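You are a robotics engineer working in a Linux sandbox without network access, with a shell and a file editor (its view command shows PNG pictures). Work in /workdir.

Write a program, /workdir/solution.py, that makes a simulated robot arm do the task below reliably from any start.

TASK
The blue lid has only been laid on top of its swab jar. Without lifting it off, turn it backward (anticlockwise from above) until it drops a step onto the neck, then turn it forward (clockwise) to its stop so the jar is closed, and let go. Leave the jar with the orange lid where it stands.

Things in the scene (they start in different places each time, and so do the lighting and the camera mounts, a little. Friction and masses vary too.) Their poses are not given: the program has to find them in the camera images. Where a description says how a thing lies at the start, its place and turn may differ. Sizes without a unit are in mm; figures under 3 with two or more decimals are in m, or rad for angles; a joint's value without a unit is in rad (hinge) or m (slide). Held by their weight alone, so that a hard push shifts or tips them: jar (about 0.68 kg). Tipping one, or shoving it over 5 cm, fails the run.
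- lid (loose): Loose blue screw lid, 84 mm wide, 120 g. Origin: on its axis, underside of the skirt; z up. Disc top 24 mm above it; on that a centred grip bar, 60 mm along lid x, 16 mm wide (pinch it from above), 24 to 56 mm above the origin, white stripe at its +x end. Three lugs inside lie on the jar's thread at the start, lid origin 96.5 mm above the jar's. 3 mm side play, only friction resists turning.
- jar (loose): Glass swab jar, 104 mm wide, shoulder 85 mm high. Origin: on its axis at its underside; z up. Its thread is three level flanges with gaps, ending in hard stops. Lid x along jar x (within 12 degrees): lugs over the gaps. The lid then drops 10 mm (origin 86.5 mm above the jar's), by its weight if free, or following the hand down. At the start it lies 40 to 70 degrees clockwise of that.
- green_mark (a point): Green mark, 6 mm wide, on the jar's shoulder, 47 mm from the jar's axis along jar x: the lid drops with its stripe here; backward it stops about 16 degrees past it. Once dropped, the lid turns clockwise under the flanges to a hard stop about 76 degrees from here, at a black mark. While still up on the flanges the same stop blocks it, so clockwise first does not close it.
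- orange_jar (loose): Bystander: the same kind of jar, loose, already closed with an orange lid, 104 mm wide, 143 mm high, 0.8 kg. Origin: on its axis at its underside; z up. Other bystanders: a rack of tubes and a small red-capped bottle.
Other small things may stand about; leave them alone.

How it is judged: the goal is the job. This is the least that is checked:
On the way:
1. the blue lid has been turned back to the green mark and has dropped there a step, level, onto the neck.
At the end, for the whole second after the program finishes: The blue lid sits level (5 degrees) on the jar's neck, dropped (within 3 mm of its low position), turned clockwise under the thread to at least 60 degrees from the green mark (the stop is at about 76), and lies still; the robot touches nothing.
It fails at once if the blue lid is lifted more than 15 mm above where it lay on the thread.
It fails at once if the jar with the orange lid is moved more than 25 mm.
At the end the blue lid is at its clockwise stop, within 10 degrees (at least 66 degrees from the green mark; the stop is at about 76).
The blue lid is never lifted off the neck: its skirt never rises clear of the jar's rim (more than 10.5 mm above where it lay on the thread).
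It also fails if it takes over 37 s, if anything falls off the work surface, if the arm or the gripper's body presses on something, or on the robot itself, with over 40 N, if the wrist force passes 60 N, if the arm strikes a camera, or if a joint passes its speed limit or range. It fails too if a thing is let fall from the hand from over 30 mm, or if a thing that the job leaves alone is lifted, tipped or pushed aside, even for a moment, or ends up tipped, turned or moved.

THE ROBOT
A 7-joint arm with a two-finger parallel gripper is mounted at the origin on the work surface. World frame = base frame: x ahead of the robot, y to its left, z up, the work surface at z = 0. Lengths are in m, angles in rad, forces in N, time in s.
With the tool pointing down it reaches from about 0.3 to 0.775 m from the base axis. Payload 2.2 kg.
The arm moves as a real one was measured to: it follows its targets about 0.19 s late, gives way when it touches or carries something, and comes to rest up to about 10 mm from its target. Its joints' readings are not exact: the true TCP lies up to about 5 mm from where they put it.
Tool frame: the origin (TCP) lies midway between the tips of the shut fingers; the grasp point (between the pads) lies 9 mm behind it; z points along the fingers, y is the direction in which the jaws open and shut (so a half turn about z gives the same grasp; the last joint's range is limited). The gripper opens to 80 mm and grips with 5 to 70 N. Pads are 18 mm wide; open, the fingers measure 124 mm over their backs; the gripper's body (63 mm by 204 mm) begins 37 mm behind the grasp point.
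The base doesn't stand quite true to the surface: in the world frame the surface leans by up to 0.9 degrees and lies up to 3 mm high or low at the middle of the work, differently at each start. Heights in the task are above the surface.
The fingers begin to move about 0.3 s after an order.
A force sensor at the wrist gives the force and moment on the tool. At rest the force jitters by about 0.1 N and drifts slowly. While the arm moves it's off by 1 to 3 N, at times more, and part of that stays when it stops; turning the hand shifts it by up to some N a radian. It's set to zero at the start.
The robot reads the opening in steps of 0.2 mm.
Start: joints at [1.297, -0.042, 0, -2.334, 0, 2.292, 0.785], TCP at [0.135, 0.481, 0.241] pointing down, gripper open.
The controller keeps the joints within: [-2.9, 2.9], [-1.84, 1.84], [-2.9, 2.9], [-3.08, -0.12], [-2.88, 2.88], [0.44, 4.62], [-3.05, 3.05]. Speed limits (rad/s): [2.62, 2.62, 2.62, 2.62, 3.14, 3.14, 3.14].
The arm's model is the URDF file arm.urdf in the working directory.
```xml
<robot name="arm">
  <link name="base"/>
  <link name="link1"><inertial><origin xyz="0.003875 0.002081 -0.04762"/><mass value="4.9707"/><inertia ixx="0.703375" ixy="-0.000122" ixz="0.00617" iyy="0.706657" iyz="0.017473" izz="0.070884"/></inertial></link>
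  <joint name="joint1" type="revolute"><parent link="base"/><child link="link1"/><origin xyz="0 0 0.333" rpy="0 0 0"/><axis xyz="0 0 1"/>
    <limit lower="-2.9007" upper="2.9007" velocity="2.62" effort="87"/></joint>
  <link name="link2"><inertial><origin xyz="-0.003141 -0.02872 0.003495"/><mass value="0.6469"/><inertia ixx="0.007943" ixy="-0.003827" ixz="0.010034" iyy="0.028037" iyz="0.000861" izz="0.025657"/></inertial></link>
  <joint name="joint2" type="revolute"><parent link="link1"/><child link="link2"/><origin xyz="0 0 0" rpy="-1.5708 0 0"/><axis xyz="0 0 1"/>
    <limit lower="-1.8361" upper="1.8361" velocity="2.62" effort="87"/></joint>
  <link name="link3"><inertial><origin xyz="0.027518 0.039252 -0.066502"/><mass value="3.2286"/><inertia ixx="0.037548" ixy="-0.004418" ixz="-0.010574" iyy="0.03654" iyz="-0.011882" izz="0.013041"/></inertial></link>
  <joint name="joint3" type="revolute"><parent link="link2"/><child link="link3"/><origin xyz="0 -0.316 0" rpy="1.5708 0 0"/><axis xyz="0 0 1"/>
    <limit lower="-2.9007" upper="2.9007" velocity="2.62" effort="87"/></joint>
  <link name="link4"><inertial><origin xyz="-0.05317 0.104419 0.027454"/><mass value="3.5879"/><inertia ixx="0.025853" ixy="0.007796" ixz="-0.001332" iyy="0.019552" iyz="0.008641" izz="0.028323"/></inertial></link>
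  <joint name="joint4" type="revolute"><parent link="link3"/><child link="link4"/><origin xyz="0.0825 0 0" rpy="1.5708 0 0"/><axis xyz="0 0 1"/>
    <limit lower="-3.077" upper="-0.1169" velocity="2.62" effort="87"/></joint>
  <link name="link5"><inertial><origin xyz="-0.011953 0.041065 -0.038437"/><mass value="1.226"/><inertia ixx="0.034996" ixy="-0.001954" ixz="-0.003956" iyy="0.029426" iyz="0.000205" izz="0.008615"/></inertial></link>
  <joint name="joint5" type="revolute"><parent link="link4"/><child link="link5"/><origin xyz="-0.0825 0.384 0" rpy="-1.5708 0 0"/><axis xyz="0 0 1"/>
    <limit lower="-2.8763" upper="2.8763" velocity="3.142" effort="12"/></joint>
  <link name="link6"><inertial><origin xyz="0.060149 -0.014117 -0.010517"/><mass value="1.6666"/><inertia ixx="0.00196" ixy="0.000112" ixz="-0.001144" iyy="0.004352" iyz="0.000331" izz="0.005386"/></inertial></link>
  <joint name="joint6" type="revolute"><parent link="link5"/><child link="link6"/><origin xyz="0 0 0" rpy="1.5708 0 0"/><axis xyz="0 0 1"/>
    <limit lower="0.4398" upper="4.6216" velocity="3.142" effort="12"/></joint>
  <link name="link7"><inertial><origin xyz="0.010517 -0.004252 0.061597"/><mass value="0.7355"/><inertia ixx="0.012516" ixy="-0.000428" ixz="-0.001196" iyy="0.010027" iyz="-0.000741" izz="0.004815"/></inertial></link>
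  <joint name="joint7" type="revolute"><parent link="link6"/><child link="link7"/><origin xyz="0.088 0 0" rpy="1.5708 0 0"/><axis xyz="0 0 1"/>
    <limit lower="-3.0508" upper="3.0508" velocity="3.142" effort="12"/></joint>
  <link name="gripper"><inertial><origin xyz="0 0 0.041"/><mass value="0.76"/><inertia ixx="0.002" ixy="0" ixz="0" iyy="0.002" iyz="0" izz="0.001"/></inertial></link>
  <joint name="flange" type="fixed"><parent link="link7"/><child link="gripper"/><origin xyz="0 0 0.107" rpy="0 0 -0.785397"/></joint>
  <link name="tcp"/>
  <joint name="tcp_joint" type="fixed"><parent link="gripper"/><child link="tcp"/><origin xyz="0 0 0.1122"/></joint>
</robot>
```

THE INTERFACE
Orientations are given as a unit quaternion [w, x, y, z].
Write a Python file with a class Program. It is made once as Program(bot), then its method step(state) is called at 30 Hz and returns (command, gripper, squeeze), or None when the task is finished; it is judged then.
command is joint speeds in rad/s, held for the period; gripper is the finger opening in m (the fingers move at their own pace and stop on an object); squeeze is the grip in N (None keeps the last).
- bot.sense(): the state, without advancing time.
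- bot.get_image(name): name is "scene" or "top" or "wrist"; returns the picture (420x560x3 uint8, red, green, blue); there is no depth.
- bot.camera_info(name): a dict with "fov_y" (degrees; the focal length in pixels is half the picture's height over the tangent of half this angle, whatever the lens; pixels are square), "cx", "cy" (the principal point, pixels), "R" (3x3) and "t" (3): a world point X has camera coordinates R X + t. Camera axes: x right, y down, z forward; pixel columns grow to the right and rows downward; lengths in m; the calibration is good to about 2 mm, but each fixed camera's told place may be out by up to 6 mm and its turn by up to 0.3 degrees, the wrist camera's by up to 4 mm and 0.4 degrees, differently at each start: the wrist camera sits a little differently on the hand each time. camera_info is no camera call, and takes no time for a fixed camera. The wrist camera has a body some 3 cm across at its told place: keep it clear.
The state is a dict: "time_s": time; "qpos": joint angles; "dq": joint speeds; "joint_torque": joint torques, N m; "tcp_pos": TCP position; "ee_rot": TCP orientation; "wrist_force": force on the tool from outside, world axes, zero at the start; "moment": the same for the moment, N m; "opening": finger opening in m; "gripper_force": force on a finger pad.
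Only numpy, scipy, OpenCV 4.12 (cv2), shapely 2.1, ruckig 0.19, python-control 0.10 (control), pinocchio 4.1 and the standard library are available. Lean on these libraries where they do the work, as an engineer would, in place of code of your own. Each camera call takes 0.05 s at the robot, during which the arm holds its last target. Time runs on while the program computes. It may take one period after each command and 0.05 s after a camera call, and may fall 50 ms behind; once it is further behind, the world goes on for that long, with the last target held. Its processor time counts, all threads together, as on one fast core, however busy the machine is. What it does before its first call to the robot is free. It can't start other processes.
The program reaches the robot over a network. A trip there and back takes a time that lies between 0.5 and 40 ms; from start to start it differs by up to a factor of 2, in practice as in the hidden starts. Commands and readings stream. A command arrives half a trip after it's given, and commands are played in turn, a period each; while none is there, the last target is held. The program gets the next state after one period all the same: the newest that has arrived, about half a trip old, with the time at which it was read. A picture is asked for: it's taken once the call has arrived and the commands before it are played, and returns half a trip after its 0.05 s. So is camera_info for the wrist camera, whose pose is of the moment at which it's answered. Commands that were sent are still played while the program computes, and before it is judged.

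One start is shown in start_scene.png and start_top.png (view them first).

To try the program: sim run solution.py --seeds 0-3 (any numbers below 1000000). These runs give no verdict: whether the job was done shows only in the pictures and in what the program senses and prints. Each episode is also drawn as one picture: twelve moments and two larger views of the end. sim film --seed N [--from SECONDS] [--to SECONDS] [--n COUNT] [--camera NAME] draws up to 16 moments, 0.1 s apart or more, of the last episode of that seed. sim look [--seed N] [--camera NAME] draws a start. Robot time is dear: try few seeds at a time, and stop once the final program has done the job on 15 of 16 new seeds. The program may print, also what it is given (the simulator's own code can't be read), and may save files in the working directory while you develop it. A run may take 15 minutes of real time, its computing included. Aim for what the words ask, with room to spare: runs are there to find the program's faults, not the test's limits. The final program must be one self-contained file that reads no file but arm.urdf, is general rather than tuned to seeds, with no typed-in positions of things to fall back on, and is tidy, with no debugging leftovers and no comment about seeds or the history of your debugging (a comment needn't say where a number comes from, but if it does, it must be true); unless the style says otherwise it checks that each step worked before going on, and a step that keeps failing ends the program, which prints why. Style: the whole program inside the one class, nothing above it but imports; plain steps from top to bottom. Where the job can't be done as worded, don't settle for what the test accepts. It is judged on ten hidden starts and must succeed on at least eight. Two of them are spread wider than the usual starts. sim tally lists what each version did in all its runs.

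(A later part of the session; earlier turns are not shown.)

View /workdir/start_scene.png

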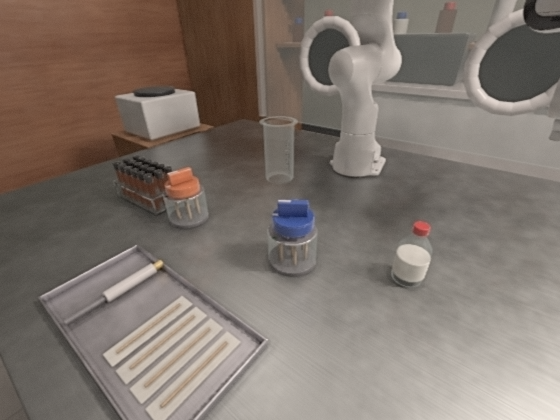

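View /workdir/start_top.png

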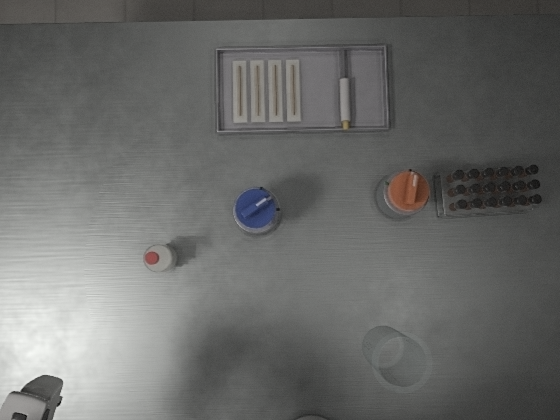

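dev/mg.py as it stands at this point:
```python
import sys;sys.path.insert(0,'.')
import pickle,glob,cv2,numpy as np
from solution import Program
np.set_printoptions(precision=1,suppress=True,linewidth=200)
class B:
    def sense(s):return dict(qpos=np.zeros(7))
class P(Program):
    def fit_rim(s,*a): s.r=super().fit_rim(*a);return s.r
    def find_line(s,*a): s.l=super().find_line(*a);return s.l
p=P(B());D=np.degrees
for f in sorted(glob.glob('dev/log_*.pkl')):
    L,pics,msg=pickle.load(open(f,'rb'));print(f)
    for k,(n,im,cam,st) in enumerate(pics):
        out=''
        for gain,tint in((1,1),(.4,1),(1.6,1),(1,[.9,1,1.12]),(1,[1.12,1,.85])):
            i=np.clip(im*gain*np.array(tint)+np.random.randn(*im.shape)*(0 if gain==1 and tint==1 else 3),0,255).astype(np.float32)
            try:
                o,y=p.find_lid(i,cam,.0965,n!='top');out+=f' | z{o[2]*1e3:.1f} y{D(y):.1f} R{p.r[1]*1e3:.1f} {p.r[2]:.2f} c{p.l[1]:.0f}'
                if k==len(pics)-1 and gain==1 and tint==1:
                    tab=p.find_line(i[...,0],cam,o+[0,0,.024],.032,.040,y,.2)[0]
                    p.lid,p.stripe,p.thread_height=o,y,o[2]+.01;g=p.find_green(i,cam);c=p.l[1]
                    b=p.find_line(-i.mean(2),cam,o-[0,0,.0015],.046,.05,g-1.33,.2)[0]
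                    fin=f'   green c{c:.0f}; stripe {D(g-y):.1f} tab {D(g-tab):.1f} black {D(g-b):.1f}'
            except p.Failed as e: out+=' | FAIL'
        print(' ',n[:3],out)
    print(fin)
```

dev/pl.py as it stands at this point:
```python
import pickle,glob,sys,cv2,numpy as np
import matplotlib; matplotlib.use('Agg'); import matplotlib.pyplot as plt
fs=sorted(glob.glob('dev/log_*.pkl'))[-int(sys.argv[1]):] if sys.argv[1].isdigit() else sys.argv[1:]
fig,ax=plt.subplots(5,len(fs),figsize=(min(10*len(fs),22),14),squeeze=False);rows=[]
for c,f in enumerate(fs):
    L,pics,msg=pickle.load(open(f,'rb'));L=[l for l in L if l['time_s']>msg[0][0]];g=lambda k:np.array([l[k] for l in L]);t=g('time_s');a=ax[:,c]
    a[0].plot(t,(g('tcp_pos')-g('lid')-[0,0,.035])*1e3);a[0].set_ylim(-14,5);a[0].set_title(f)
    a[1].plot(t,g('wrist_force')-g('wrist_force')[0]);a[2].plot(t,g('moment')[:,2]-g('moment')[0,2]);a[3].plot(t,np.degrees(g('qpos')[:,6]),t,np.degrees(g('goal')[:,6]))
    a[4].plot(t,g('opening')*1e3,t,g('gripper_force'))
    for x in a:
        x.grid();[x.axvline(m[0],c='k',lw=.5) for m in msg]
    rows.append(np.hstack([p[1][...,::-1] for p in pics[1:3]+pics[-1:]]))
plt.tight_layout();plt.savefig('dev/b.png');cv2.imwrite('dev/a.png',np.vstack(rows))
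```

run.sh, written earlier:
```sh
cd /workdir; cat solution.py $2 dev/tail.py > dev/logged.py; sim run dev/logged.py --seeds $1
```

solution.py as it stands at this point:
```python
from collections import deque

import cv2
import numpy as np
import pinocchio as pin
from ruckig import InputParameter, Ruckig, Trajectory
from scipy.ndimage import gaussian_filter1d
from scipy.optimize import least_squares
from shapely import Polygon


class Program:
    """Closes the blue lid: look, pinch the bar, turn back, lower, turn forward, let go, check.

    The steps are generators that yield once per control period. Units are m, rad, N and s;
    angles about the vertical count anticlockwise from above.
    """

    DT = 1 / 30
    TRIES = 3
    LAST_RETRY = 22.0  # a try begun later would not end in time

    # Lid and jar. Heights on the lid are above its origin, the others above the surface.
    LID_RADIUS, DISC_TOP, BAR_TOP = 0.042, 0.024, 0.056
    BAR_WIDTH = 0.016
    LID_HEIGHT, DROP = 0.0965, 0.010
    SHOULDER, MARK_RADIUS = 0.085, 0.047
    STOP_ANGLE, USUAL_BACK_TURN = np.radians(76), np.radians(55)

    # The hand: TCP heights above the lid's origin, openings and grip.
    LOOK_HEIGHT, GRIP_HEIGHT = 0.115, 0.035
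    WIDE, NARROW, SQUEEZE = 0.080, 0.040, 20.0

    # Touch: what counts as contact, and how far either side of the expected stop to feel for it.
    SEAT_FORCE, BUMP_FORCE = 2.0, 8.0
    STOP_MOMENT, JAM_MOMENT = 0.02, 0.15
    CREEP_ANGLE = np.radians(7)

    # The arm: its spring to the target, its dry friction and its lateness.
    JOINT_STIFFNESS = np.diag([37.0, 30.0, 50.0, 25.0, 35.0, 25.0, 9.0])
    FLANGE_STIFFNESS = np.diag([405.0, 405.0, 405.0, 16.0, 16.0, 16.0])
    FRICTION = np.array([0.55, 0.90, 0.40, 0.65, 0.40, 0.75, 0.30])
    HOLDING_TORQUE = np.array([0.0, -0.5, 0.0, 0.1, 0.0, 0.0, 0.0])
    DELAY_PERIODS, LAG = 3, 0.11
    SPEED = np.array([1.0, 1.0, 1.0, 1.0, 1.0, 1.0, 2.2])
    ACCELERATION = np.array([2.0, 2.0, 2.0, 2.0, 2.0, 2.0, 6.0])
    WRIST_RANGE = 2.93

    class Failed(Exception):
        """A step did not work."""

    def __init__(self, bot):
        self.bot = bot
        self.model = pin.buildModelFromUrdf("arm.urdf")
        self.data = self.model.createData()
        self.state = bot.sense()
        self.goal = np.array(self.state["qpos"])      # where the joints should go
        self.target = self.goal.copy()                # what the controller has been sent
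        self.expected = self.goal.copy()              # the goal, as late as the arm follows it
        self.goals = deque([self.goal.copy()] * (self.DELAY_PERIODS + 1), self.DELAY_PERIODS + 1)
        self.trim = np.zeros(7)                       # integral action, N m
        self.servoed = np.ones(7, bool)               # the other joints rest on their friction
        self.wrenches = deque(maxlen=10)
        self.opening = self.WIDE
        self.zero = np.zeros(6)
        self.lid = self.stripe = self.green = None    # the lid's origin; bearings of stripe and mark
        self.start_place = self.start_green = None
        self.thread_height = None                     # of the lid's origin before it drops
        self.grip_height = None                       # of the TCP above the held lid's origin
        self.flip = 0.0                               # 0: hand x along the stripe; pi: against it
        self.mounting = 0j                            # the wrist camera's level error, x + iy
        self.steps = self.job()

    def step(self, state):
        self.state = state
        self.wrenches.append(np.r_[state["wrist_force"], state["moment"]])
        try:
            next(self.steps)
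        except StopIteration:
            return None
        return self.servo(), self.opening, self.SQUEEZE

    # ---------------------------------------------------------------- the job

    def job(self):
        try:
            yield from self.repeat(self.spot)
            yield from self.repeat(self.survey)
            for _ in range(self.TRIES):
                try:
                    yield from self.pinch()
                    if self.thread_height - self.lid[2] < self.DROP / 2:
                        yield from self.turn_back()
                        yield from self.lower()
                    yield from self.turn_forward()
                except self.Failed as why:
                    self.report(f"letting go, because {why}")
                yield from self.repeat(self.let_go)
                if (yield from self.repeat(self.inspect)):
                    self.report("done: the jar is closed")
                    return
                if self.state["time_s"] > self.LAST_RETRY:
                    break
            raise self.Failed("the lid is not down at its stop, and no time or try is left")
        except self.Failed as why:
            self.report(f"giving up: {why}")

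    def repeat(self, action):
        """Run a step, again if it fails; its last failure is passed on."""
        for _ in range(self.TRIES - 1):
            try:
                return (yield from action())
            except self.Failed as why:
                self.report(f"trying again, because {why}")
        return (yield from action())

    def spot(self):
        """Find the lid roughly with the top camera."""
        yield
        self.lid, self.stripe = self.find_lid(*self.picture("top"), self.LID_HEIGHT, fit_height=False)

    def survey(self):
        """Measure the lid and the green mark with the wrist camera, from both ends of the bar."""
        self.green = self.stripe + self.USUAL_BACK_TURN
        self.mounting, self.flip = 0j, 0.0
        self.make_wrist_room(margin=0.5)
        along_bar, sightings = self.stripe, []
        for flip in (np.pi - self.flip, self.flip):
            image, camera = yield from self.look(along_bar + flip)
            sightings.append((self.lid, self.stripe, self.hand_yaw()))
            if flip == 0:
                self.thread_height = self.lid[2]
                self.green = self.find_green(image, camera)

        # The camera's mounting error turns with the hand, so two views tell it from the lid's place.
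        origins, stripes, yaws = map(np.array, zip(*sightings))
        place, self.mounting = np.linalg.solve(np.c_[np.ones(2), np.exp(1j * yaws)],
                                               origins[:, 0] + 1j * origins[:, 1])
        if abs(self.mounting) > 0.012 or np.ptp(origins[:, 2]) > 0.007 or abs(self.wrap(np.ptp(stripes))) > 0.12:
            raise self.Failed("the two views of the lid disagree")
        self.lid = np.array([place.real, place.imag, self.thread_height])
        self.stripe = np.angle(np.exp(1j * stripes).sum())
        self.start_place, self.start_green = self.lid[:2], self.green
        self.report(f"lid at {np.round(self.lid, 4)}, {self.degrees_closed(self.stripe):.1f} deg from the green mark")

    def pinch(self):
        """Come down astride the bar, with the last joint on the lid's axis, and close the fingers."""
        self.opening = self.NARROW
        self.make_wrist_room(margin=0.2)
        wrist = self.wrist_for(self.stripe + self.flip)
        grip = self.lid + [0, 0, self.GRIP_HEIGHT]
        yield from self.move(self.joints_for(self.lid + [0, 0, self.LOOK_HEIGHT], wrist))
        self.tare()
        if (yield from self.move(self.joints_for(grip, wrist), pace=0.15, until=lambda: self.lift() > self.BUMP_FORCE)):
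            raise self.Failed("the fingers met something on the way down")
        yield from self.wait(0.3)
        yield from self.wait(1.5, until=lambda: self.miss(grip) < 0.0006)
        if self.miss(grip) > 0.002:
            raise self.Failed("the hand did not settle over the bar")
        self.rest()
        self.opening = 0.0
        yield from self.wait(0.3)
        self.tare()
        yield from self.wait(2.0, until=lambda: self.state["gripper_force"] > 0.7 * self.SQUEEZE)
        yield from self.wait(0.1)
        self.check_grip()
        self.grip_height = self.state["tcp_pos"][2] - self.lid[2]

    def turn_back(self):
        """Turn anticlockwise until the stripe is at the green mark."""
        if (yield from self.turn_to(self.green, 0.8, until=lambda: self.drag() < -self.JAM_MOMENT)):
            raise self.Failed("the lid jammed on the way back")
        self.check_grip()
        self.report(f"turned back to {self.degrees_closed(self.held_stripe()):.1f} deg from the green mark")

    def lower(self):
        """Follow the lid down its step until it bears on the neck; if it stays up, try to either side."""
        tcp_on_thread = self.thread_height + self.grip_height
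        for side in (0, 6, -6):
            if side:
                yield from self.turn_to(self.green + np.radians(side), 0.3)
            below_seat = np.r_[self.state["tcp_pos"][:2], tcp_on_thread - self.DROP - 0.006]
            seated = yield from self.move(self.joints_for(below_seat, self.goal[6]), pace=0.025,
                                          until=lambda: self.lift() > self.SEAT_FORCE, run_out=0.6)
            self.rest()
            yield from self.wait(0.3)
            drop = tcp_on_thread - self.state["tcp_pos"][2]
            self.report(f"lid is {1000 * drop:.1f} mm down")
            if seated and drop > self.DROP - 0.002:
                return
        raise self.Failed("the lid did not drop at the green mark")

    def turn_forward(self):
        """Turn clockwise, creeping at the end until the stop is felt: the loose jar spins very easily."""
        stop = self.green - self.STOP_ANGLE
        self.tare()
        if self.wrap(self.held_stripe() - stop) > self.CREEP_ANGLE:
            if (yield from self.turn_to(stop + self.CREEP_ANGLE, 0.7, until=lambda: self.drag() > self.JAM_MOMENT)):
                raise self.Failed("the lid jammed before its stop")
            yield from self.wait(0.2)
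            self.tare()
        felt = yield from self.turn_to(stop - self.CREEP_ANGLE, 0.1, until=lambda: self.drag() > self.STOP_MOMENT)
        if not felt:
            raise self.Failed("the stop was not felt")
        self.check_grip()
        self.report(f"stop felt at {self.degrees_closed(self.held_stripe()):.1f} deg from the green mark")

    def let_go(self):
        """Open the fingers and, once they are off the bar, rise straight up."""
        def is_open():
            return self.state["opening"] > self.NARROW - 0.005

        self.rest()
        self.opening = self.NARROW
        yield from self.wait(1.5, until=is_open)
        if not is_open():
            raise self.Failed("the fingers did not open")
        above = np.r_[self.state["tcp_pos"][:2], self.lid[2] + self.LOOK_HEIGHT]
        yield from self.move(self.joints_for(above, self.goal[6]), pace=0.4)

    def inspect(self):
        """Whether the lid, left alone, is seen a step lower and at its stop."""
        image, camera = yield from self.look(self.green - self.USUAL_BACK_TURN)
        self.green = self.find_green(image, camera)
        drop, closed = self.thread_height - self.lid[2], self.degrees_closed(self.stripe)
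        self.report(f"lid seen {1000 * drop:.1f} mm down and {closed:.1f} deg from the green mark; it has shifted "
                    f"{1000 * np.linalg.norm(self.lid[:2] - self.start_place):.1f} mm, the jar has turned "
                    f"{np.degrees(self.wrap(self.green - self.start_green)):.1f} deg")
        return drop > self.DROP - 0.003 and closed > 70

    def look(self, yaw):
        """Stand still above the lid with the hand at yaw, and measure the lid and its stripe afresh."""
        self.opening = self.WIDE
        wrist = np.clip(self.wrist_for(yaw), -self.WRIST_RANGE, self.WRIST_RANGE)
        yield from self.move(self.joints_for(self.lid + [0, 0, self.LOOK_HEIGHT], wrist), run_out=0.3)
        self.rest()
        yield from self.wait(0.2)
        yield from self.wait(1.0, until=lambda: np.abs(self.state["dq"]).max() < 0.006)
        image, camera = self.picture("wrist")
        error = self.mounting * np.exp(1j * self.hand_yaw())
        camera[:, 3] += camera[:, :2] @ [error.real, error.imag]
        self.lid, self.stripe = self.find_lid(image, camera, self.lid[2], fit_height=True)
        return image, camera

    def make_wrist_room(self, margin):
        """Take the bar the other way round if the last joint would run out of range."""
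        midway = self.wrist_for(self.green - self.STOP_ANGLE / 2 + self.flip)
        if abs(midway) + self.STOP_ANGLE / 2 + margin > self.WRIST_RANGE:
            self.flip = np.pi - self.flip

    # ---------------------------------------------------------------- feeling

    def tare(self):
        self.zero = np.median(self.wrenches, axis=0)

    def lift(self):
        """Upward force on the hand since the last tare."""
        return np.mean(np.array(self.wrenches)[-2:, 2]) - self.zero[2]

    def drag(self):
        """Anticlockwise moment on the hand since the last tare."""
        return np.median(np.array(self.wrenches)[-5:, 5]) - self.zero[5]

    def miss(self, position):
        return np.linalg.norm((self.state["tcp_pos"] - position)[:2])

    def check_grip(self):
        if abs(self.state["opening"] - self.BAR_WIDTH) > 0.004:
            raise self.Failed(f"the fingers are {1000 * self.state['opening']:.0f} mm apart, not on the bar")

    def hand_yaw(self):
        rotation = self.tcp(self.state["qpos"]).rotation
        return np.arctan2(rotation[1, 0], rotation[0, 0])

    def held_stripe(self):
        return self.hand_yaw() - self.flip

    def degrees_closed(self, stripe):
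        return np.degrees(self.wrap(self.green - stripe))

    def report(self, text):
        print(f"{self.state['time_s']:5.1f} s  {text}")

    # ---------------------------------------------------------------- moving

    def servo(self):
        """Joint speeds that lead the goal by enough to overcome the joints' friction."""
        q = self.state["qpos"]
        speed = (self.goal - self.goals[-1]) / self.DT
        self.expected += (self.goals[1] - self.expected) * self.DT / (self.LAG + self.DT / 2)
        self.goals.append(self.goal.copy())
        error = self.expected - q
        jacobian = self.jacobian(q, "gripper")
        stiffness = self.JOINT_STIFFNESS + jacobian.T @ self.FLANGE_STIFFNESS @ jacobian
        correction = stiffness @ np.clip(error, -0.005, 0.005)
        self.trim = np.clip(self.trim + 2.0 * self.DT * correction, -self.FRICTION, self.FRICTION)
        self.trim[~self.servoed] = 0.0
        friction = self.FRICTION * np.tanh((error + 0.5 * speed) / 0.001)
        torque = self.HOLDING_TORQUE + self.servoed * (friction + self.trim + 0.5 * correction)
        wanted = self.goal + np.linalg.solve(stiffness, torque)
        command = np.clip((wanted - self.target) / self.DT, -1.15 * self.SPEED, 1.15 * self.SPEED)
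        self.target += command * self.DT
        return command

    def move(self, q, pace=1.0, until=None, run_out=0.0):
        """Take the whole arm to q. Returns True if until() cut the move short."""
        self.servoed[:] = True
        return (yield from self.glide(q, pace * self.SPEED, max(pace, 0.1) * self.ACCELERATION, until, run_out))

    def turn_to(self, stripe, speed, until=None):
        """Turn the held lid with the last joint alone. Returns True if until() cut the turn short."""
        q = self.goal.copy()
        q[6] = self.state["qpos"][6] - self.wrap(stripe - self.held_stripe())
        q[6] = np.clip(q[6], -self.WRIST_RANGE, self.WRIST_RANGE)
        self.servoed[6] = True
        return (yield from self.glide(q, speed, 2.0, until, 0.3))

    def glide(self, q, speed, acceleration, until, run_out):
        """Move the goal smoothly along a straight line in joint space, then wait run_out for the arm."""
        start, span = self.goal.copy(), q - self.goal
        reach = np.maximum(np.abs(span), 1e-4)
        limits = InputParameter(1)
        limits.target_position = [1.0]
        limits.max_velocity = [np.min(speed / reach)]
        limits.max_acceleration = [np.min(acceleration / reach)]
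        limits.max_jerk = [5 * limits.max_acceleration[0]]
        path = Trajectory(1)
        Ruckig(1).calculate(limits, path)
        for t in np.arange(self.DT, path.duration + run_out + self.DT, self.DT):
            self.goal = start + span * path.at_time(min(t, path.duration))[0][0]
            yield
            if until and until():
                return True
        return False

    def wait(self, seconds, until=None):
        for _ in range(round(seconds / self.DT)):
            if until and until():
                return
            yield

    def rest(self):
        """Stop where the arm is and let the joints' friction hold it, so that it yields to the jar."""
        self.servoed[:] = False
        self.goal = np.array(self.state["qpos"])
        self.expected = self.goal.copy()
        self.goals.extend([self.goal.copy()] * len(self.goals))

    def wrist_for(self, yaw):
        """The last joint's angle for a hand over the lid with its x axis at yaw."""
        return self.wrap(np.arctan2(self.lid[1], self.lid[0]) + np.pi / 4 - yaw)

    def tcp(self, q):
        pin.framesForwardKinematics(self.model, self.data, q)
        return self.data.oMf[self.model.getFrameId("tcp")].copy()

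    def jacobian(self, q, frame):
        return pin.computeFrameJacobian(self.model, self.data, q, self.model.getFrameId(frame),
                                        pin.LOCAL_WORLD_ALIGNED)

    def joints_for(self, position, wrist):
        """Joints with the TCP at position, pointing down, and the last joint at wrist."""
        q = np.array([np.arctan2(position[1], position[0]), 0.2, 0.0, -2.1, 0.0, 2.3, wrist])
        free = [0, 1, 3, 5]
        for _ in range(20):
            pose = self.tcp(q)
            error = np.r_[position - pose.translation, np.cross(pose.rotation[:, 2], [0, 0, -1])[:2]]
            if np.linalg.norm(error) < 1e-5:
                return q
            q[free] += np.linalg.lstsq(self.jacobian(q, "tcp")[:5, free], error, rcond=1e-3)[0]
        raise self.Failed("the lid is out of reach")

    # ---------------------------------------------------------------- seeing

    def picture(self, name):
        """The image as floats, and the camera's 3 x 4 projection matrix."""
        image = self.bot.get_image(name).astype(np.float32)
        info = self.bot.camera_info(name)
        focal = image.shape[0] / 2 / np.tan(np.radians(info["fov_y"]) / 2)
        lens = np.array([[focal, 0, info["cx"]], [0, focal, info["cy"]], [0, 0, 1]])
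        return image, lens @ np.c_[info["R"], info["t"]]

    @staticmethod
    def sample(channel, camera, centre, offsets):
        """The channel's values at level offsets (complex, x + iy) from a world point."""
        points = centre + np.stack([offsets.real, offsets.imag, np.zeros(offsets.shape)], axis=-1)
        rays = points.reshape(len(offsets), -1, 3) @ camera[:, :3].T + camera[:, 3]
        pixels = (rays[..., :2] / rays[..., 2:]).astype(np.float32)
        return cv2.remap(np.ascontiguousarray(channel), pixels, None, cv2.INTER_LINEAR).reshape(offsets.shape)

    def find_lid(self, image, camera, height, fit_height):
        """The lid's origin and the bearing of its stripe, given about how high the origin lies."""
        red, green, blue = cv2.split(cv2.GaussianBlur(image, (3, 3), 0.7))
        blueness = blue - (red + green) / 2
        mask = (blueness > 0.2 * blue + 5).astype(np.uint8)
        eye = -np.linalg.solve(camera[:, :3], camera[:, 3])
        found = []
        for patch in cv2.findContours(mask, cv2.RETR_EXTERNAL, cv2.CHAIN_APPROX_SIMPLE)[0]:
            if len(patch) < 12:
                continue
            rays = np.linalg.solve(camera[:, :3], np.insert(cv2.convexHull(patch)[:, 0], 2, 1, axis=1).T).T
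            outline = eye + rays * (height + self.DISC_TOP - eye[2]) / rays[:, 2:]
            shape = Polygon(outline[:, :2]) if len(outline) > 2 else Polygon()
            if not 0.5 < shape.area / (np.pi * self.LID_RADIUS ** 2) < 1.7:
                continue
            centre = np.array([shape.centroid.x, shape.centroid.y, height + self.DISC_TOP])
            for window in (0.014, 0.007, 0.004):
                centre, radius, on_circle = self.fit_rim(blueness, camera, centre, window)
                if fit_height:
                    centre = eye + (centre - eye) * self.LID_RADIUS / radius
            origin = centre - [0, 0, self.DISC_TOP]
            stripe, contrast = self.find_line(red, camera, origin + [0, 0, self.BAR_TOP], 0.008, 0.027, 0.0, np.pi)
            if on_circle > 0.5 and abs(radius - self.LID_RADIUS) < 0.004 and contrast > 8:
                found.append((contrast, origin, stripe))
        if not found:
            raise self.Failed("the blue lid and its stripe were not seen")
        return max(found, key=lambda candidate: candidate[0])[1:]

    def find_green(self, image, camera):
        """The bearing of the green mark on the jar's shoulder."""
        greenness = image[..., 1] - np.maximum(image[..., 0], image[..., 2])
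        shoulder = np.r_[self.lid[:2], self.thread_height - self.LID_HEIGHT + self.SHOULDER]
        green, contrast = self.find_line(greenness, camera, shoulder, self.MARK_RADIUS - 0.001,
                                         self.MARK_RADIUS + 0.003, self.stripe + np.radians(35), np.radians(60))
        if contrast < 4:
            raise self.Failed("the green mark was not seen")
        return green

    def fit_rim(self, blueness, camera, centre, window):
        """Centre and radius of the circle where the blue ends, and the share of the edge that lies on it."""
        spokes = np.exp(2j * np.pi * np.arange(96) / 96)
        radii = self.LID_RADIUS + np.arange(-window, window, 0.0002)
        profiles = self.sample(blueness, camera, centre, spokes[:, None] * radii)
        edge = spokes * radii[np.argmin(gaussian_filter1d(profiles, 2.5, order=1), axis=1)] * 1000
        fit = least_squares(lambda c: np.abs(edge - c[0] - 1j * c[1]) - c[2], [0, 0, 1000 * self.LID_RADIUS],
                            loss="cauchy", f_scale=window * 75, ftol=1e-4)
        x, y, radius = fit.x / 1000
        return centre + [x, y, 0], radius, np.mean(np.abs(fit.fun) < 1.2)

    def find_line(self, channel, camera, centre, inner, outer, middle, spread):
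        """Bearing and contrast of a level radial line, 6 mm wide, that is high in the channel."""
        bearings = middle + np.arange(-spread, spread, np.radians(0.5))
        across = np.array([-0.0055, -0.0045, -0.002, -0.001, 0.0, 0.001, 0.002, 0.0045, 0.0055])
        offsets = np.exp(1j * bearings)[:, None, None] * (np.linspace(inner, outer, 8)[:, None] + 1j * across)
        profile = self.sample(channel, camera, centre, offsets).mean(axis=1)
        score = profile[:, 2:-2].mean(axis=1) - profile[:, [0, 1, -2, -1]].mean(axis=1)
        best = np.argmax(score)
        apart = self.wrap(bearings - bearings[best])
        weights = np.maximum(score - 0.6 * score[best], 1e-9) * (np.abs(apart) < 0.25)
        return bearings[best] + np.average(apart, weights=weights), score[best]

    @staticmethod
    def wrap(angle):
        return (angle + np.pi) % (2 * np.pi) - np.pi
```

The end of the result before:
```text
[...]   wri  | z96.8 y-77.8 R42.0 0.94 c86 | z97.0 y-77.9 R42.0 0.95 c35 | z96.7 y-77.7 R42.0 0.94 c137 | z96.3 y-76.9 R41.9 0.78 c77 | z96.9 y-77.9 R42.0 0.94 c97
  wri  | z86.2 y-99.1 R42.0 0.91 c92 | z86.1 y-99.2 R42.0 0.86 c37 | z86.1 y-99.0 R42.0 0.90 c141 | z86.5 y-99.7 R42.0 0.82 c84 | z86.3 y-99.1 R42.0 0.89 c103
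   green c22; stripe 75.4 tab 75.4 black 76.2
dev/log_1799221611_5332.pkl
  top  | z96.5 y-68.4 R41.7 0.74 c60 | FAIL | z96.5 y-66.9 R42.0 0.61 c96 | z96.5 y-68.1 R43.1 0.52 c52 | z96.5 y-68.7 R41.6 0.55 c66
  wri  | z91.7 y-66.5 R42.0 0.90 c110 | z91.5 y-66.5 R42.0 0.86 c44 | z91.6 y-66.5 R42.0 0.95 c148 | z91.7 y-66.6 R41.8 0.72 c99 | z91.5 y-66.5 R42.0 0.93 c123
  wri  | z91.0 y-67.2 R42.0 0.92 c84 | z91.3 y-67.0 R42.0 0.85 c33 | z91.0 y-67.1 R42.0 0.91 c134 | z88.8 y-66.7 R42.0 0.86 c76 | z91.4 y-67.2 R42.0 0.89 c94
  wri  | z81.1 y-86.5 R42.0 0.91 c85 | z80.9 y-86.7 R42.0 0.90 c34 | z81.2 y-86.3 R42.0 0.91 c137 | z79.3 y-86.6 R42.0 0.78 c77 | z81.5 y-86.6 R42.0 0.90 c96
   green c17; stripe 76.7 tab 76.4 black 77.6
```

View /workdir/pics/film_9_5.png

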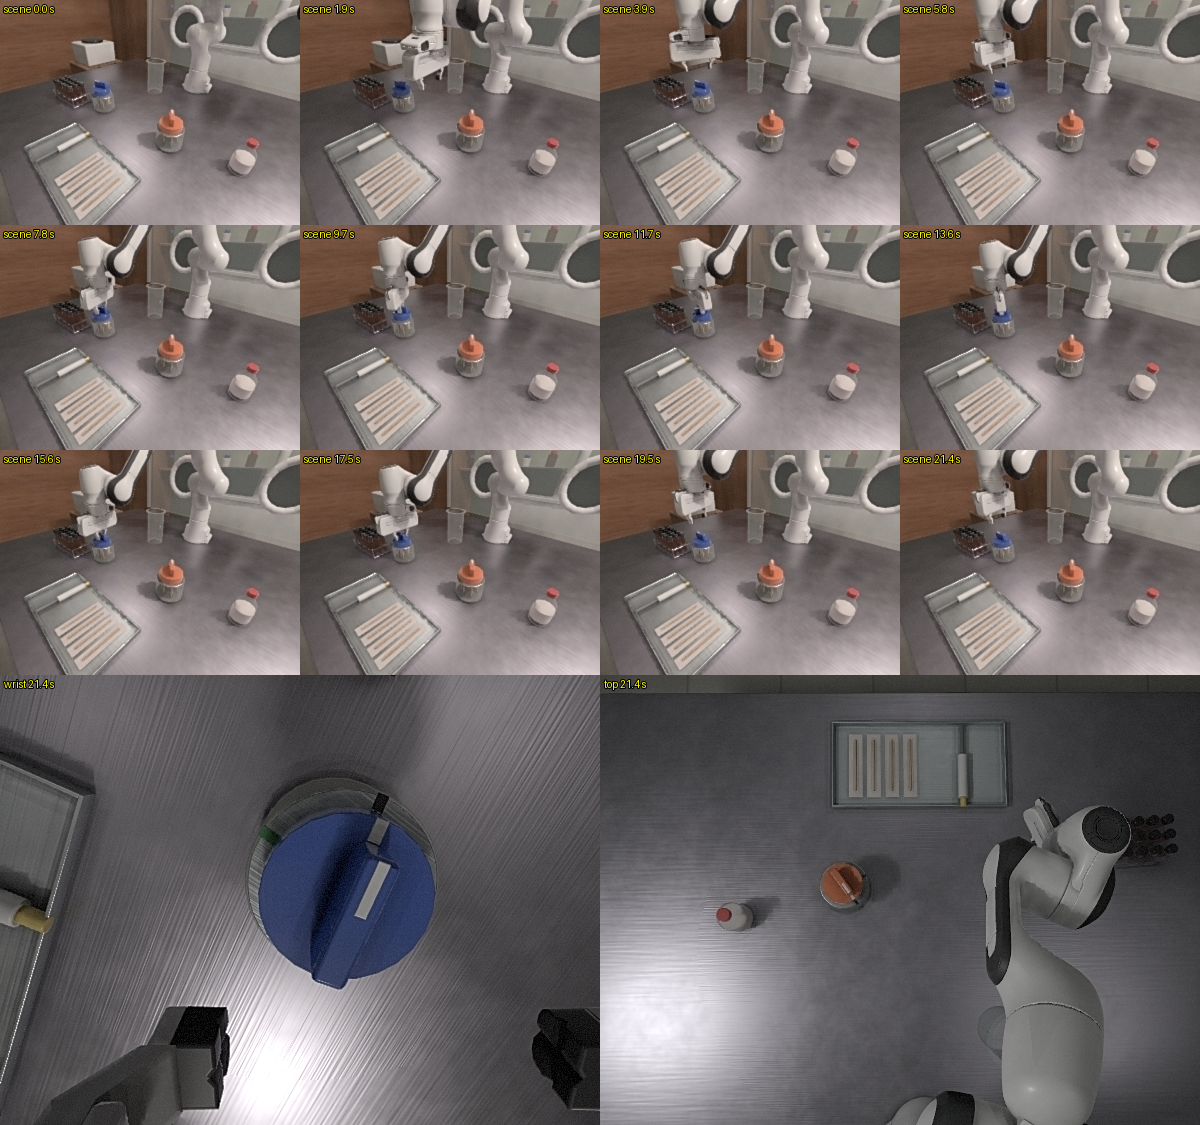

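```bash
cd /workdir; python3 - <<'E'
s=open('solution.py').read()
def r(a,b):
    global s
    assert s.count(a)==1,a
    s=s.replace(a,b)
r('''        """The image as floats, and the camera's 3 x 4 projection matrix."""
        image = self.bot.get_image(name).astype(np.float32)
''','''        """The image, white-balanced on the grey bench, and the camera's 3 x 4 projection matrix."""
        image = self.bot.get_image(name).astype(np.float32)
        grey = np.median(image[::8, ::8], axis=(0, 1)) + 1
        image *= grey.mean() / grey
''')
r('''        edge = spokes * radii[np.argmin(gaussian_filter1d(profiles, 2.5, order=1), axis=1)] * 1000
        fit = least_squares(lambda c: np.abs(edge - c[0] - 1j * c[1]) - c[2], [0, 0, 1000 * self.LID_RADIUS],
                            loss="cauchy", f_scale=window * 75, ftol=1e-4)
        x, y, radius = fit.x / 1000
        return centre + [x, y, 0], radius, np.mean(np.abs(fit.fun) < 1.2)
''','''        slopes = gaussian_filter1d(profiles, pixel / spacing, order=1)
        edge = spokes * radii[np.argmin(slopes, axis=1)] / pixel
        fit = least_squares(lambda c: np.abs(edge - c[0] - 1j * c[1]) - c[2], [0, 0, self.LID_RADIUS / pixel],
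                            loss="cauchy", f_scale=window / 0.007, ftol=1e-4)
        x, y, radius = fit.x * pixel
        return centre + [x, y, 0], radius, np.mean(np.abs(fit.fun) < 2)
''')
r('''        radii = self.LID_RADIUS + np.arange(-window, window, 0.0002)
''','''        pixel = camera[2] @ np.r_[centre, 1] / np.linalg.norm(np.cross(camera[0, :3], camera[2, :3]))
        spacing = 0.0002
        radii = self.LID_RADIUS + np.arange(-window, window, spacing)
''')
r("abs(radius - self.LID_RADIUS) < 0.004","abs(radius - self.LID_RADIUS) < 0.005")
r('''        along_bar, sightings = self.stripe, []
''','''        facing_marks, sightings = self.stripe + self.LOOK_ASIDE, []
''')
r("self.look(along_bar + flip)","self.look(facing_marks + flip)")
r("from both ends of the bar.","from two opposite sides.")
r('''        image, camera = yield from self.look(self.green - self.USUAL_BACK_TURN)
        self.green = self.find_green(image, camera)
''','''        image, camera = yield from self.look(self.green - self.USUAL_BACK_TURN + self.LOOK_ASIDE)
        self.green = self.find_green(image, camera)
        # The stripe runs on across the disc, where its bearing suffers less from parallax.
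        self.stripe, _ = self.find_line(image[..., 0], camera, self.lid + [0, 0, self.DISC_TOP],
                                        0.032, 0.040, self.stripe, np.radians(10))
''')
r("        return drop > self.DROP - 0.003 and closed > 70\n","        return self.is_down() and closed > 70\n")
r("if self.thread_height - self.lid[2] < self.DROP / 2:","if not self.is_down():")
r('''                if self.state["time_s"] > self.LAST_RETRY:
''','''                needed = self.TIME_TO_TIGHTEN if self.is_down() else self.TIME_TO_CLOSE
                if self.state["time_s"] + needed > self.TIME_LIMIT:
''')
r("    LAST_RETRY = 22.0  # a try begun later would not end in time\n","    TIME_LIMIT, TIME_TO_CLOSE, TIME_TO_TIGHTEN = 37.0, 18.0, 14.0\n")
r('''    def check_grip(self):''','''    def is_down(self):
        """Whether the lid, as last seen, has dropped its step."""
        return self.thread_height - self.lid[2] > self.DROP - 0.003

    def check_grip(self):''')
r("    WIDE, NARROW, SQUEEZE","    LOOK_ASIDE = np.radians(15)  # off the stripe, so that the lid does not hide the green mark\n    WIDE, NARROW, SQUEEZE")
r("0.02, 0.15","0.02, 0.25")
r('''        if (yield from self.move(self.joints_for(grip, wrist), pace=0.15, until=lambda: self.lift() > self.BUMP_FORCE)):
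''','''        bumped = yield from self.move(self.joints_for(grip, wrist), pace=0.15,
                                      until=lambda: self.lift() > self.BUMP_FORCE)
        if bumped:
''')
open('solution.py','w').write(s)
s=open('dev/mg.py').read()
s=s.replace("            try:","            gr=np.median(i[::8,::8],axis=(0,1))+1;i*=gr.mean()/gr\n            try:")
open('dev/mg.py','w').write(s)
E
OMP_NUM_THREADS=1 python3 dev/mg.py
cat > dev/fault1.py <<'E'

_Q=Program
class Program(_Q):
    n=0
    def turn_forward(s):
        s.n+=1
        if s.n==1:
            yield from s.turn_to(s.green-0.7,0.7); raise s.Failed('INJECTED early stop')
        yield from super().turn_forward()
E
cat > dev/fault2.py <<'E'

_Q=Program
class Program(_Q):
    def survey(s):
        yield from super().survey(); s.green-=np.radians(15); print('INJECTED green error')
E
bash dev/run.sh 6 dev/fault1.py; bash dev/run.sh 7 dev/fault2.py; python3 dev/pl.py 2
```

View /workdir/dev/b.png

```text
dev/log_1799221521_3791.pkl
  top  | z96.5 y-72.3 R41.9 1.00 c65 | z96.5 y-73.2 R42.0 1.00 c26 | z96.5 y-71.9 R42.0 1.00 c103 | z96.5 y-72.4 R41.8 1.00 c65 | z96.5 y-72.9 R41.9 1.00 c64
  wri  | z102.9 y-74.0 R42.0 0.93 c83 | z102.7 y-73.9 R42.0 0.84 c33 | z102.5 y-74.0 R42.0 0.93 c132 | z103.1 y-74.0 R42.0 0.94 c83 | z102.7 y-74.0 R42.0 0.90 c82
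  wri  | z103.3 y-71.6 R42.0 0.93 c107 | z103.1 y-71.4 R41.9 0.88 c43 | z103.3 y-71.6 R42.0 0.94 c145 | z103.3 y-71.5 R42.0 0.93 c108 | z103.2 y-71.6 R42.0 0.93 c106
  wri  | z92.6 y-113.1 R42.0 0.93 c73 | z92.4 y-113.2 R42.0 0.82 c29 | z92.2 y-113.3 R42.0 0.92 c116 | z92.8 y-112.8 R42.0 0.93 c74 | z92.4 y-113.4 R42.0 0.90 c71
   green c13; stripe 78.4 tab 76.8 black 77.6
dev/log_1799221521_3792.pkl
  top  | z96.5 y-29.3 R41.9 1.00 c69 | z96.5 y-29.7 R41.8 1.00 c28 | z96.5 y-29.5 R41.8 1.00 c87 | z96.5 y-29.5 R41.9 1.00 c70 | z96.5 y-28.7 R41.9 1.00 c69
  wri  | z97.9 y-25.7 R42.0 0.86 c96 | z97.8 y-25.6 R42.0 0.76 c38 | z97.6 y-25.8 R42.0 0.92 c136 | z97.8 y-25.8 R42.0 0.88 c99 | z97.9 y-25.8 R42.0 0.88 c95
  wri  | z97.6 y-26.6 R42.0 0.92 c81 | z97.3 y-26.9 R42.0 0.90 c32 | z97.5 y-26.7 R42.0 0.91 c129 | z97.6 y-26.7 R42.0 0.92 c81 | z97.6 y-26.6 R42.0 0.93 c79
  wri  | z87.7 y-51.3 R42.0 0.91 c79 | z87.7 y-51.1 R42.0 0.90 c32 | z87.8 y-51.2 R42.0 0.93 c128 | z87.7 y-51.3 R42.0 0.93 c81 | z87.8 y-51.4 R42.0 0.94 c79
   green c16; stripe 75.3 tab 76.3 black 77.0
dev/log_1799221611_5324.pkl
  top  | z96.5 y-49.6 R41.9 1.00 c62 | z96.5 y-47.2 R42.0 1.00 c25 | z96.5 y-49.2 R41.9 1.00 c100 | z96.5 y-48.4 R41.8 1.00 c63 | z96.5 y-49.4 R41.9 1.00 c62
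  wri  | z97.3 y-48.6 R42.0 0.94 c99 | z97.6 y-48.5 R42.0 0.89 c40 | z97.4 y-48.7 R42.0 0.94 c144 | z97.3 y-48.6 R42.0 0.94 c100 | z97.3 y-48.7 R42.0 0.94 c98
  wri  | z96.5 y-50.9 R42.0 0.92 c89 | z96.8 y-50.6 R42.0 0.84 c36 | z96.5 y-51.1 R42.0 0.92 c141 | z96.7 y-50.9 R42.0 0.92 c90 | z96.6 y-50.8 R42.0 0.92 c88
  wri  | z86.4 y-70.7 R42.0 0.89 c93 | z86.3 y-70.5 R42.0 0.85 c37 | z86.4 y-70.7 R42.0 0.89 c141 | z86.6 y-70.6 R42.0 0.90 c94 | z86.4 y-70.6 R42.0 0.91 c93
   green c29; stripe 80.0 tab 77.2 black 76.8
dev/log_1799221611_5325.pkl
  top  | z96.5 y-79.6 R41.9 1.00 c62 | z96.5 y-79.1 R41.9 1.00 c25 | z96.5 y-79.3 R41.9 1.00 c98 | z96.5 y-79.5 R41.9 1.00 c64 | z96.5 y-79.0 R41.9 1.00 c62
  wri  | z98.1 y-80.2 R42.0 0.91 c96 | z98.0 y-80.1 R42.0 0.91 c39 | z98.0 y-80.1 R42.0 0.93 c155 | z98.1 y-80.3 R42.0 0.90 c97 | z98.0 y-80.2 R42.0 0.91 c96
  wri  | z98.2 y-80.0 R42.0 0.93 c112 | z98.5 y-79.7 R42.0 0.90 c45 | z98.2 y-80.1 R42.0 0.95 c132 | z98.1 y-80.2 R42.0 0.95 c114 | z98.2 y-80.0 R42.0 0.94 c111
  wri  | z87.9 y-98.1 R42.0 0.90 c95 | z87.8 y-98.2 R42.0 0.89 c38 | z87.8 y-98.1 R42.0 0.91 c152 | z87.9 y-98.1 R42.0 0.90 c95 | z88.0 y-98.0 R42.0 0.91 c94
   green c21; stripe 75.3 tab 74.7 black 77.8
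dev/log_1799221611_5326.pkl
  top  | z96.5 y-77.5 R41.8 1.00 c64 | z96.5 y-76.9 R41.7 1.00 c25 | z96.5 y-76.8 R41.8 1.00 c92 | z96.5 y-76.5 R41.8 1.00 c65 | z96.5 y-77.4 R41.8 1.00 c64
  wri  | z96.2 y-79.0 R42.0 0.92 c92 | z96.3 y-79.5 R42.0 0.81 c37 | z96.2 y-79.0 R42.0 0.92 c144 | z96.2 y-79.0 R42.0 0.91 c93 | z96.3 y-79.0 R42.0 0.91 c91
  wri  | z96.8 y-77.9 R42.0 0.94 c86 | z96.7 y-78.0 R41.9 0.91 c34 | z96.8 y-78.0 R42.0 0.94 c138 | z96.6 y-77.8 R42.0 0.93 c87 | z97.1 y-78.0 R42.0 0.94 c85
  wri  | z86.2 y-99.1 R42.0 0.91 c92 | z86.3 y-99.1 R42.0 0.86 c37 | z86.3 y-99.1 R42.0 0.91 c141 | z86.2 y-99.0 R42.0 0.92 c93 | z86.4 y-99.0 R42.0 0.90 c91
   green c22; stripe 75.4 tab 75.4 black 76.2
dev/log_1799221611_5332.pkl
  top  | z96.5 y-68.2 R41.9 1.00 c60 | z96.5 y-68.3 R41.9 1.00 c24 | z96.5 y-67.9 R42.0 1.00 c95 | z96.5 y-67.0 R41.9 1.00 c61 | z96.5 y-69.3 R41.9 1.00 c59
  wri  | z91.7 y-66.5 R42.0 0.95 c110 | z91.5 y-66.5 R42.0 0.85 c44 | z91.6 y-66.4 R42.0 0.94 c147 | z91.7 y-66.6 R42.0 0.91 c111 | z91.5 y-66.6 R42.0 0.91 c108
  wri  | z91.1 y-67.2 R42.0 0.91 c84 | z91.2 y-67.5 R42.0 0.90 c33 | z91.1 y-67.2 R42.0 0.91 c134 | z91.1 y-67.1 R42.0 0.92 c84 | z91.2 y-67.1 R42.0 0.92 c83
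  wri  | z81.2 y-86.6 R42.0 0.90 c85 | z81.1 y-86.8 R42.0 0.88 c34 | z81.2 y-86.6 R42.0 0.91 c136 | z81.3 y-86.5 R42.0 0.91 c85 | z81.4 y-86.6 R42.0 0.91 c84
   green c17; stripe 76.8 tab 76.5 black 77.7
seed 6: ran (32.42 s, 0.05 s of it while the program computed)
  peaks (forces smoothed over 0.04 s; joint_speed as a share of its limit): {'wrist_N': 3.4, 'joint_speed': 0.65}
  printed:
      4.9 s  lid at [0.5881 0.1457 0.1021], 68.4 deg from the green mark
     10.9 s  turned back to 0.1 deg from the green mark
     12.6 s  lid is 9.8 mm down
     14.5 s  letting go, because INJECTED early stop
     18.8 s  lid seen 10.0 mm down and 41.5 deg from the green mark; it has shifted 0.8 mm, the jar has turned 0.4 deg
     27.1 s  stop felt at 76.8 deg from the green mark
     31.0 s  lid seen 9.8 mm down and 77.2 deg from the green mark; it has shifted 1.3 mm, the jar has turned -0.0 deg
     31.0 s  done: the jar is closed
    dev/log_1799221697_8557.pkl
seed 6 drawn, picture: /workdir/pics/film_10_6.png
1 run
seed 7: ran (23.58 s)
  peaks (forces smoothed over 0.04 s; joint_speed as a share of its limit): {'wrist_N': 3.11, 'joint_speed': 0.65}
  printed:
      5.2 s  lid at [ 0.4868 -0.0261  0.0985], 64.2 deg from the green mark
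    INJECTED green error
     11.1 s  turned back to 0.1 deg from the green mark
     13.1 s  lid is 10.0 mm down
     18.9 s  letting go, because the stop was not felt
     22.2 s  lid seen 10.0 mm down and 76.6 deg from the green mark; it has shifted 1.0 mm, the jar has turned -20.1 deg
     22.2 s  done: the jar is closed
    dev/log_1799221720_9405.pkl
seed 7 drawn, picture: /workdir/pics/film_11_7.png
1 run
```

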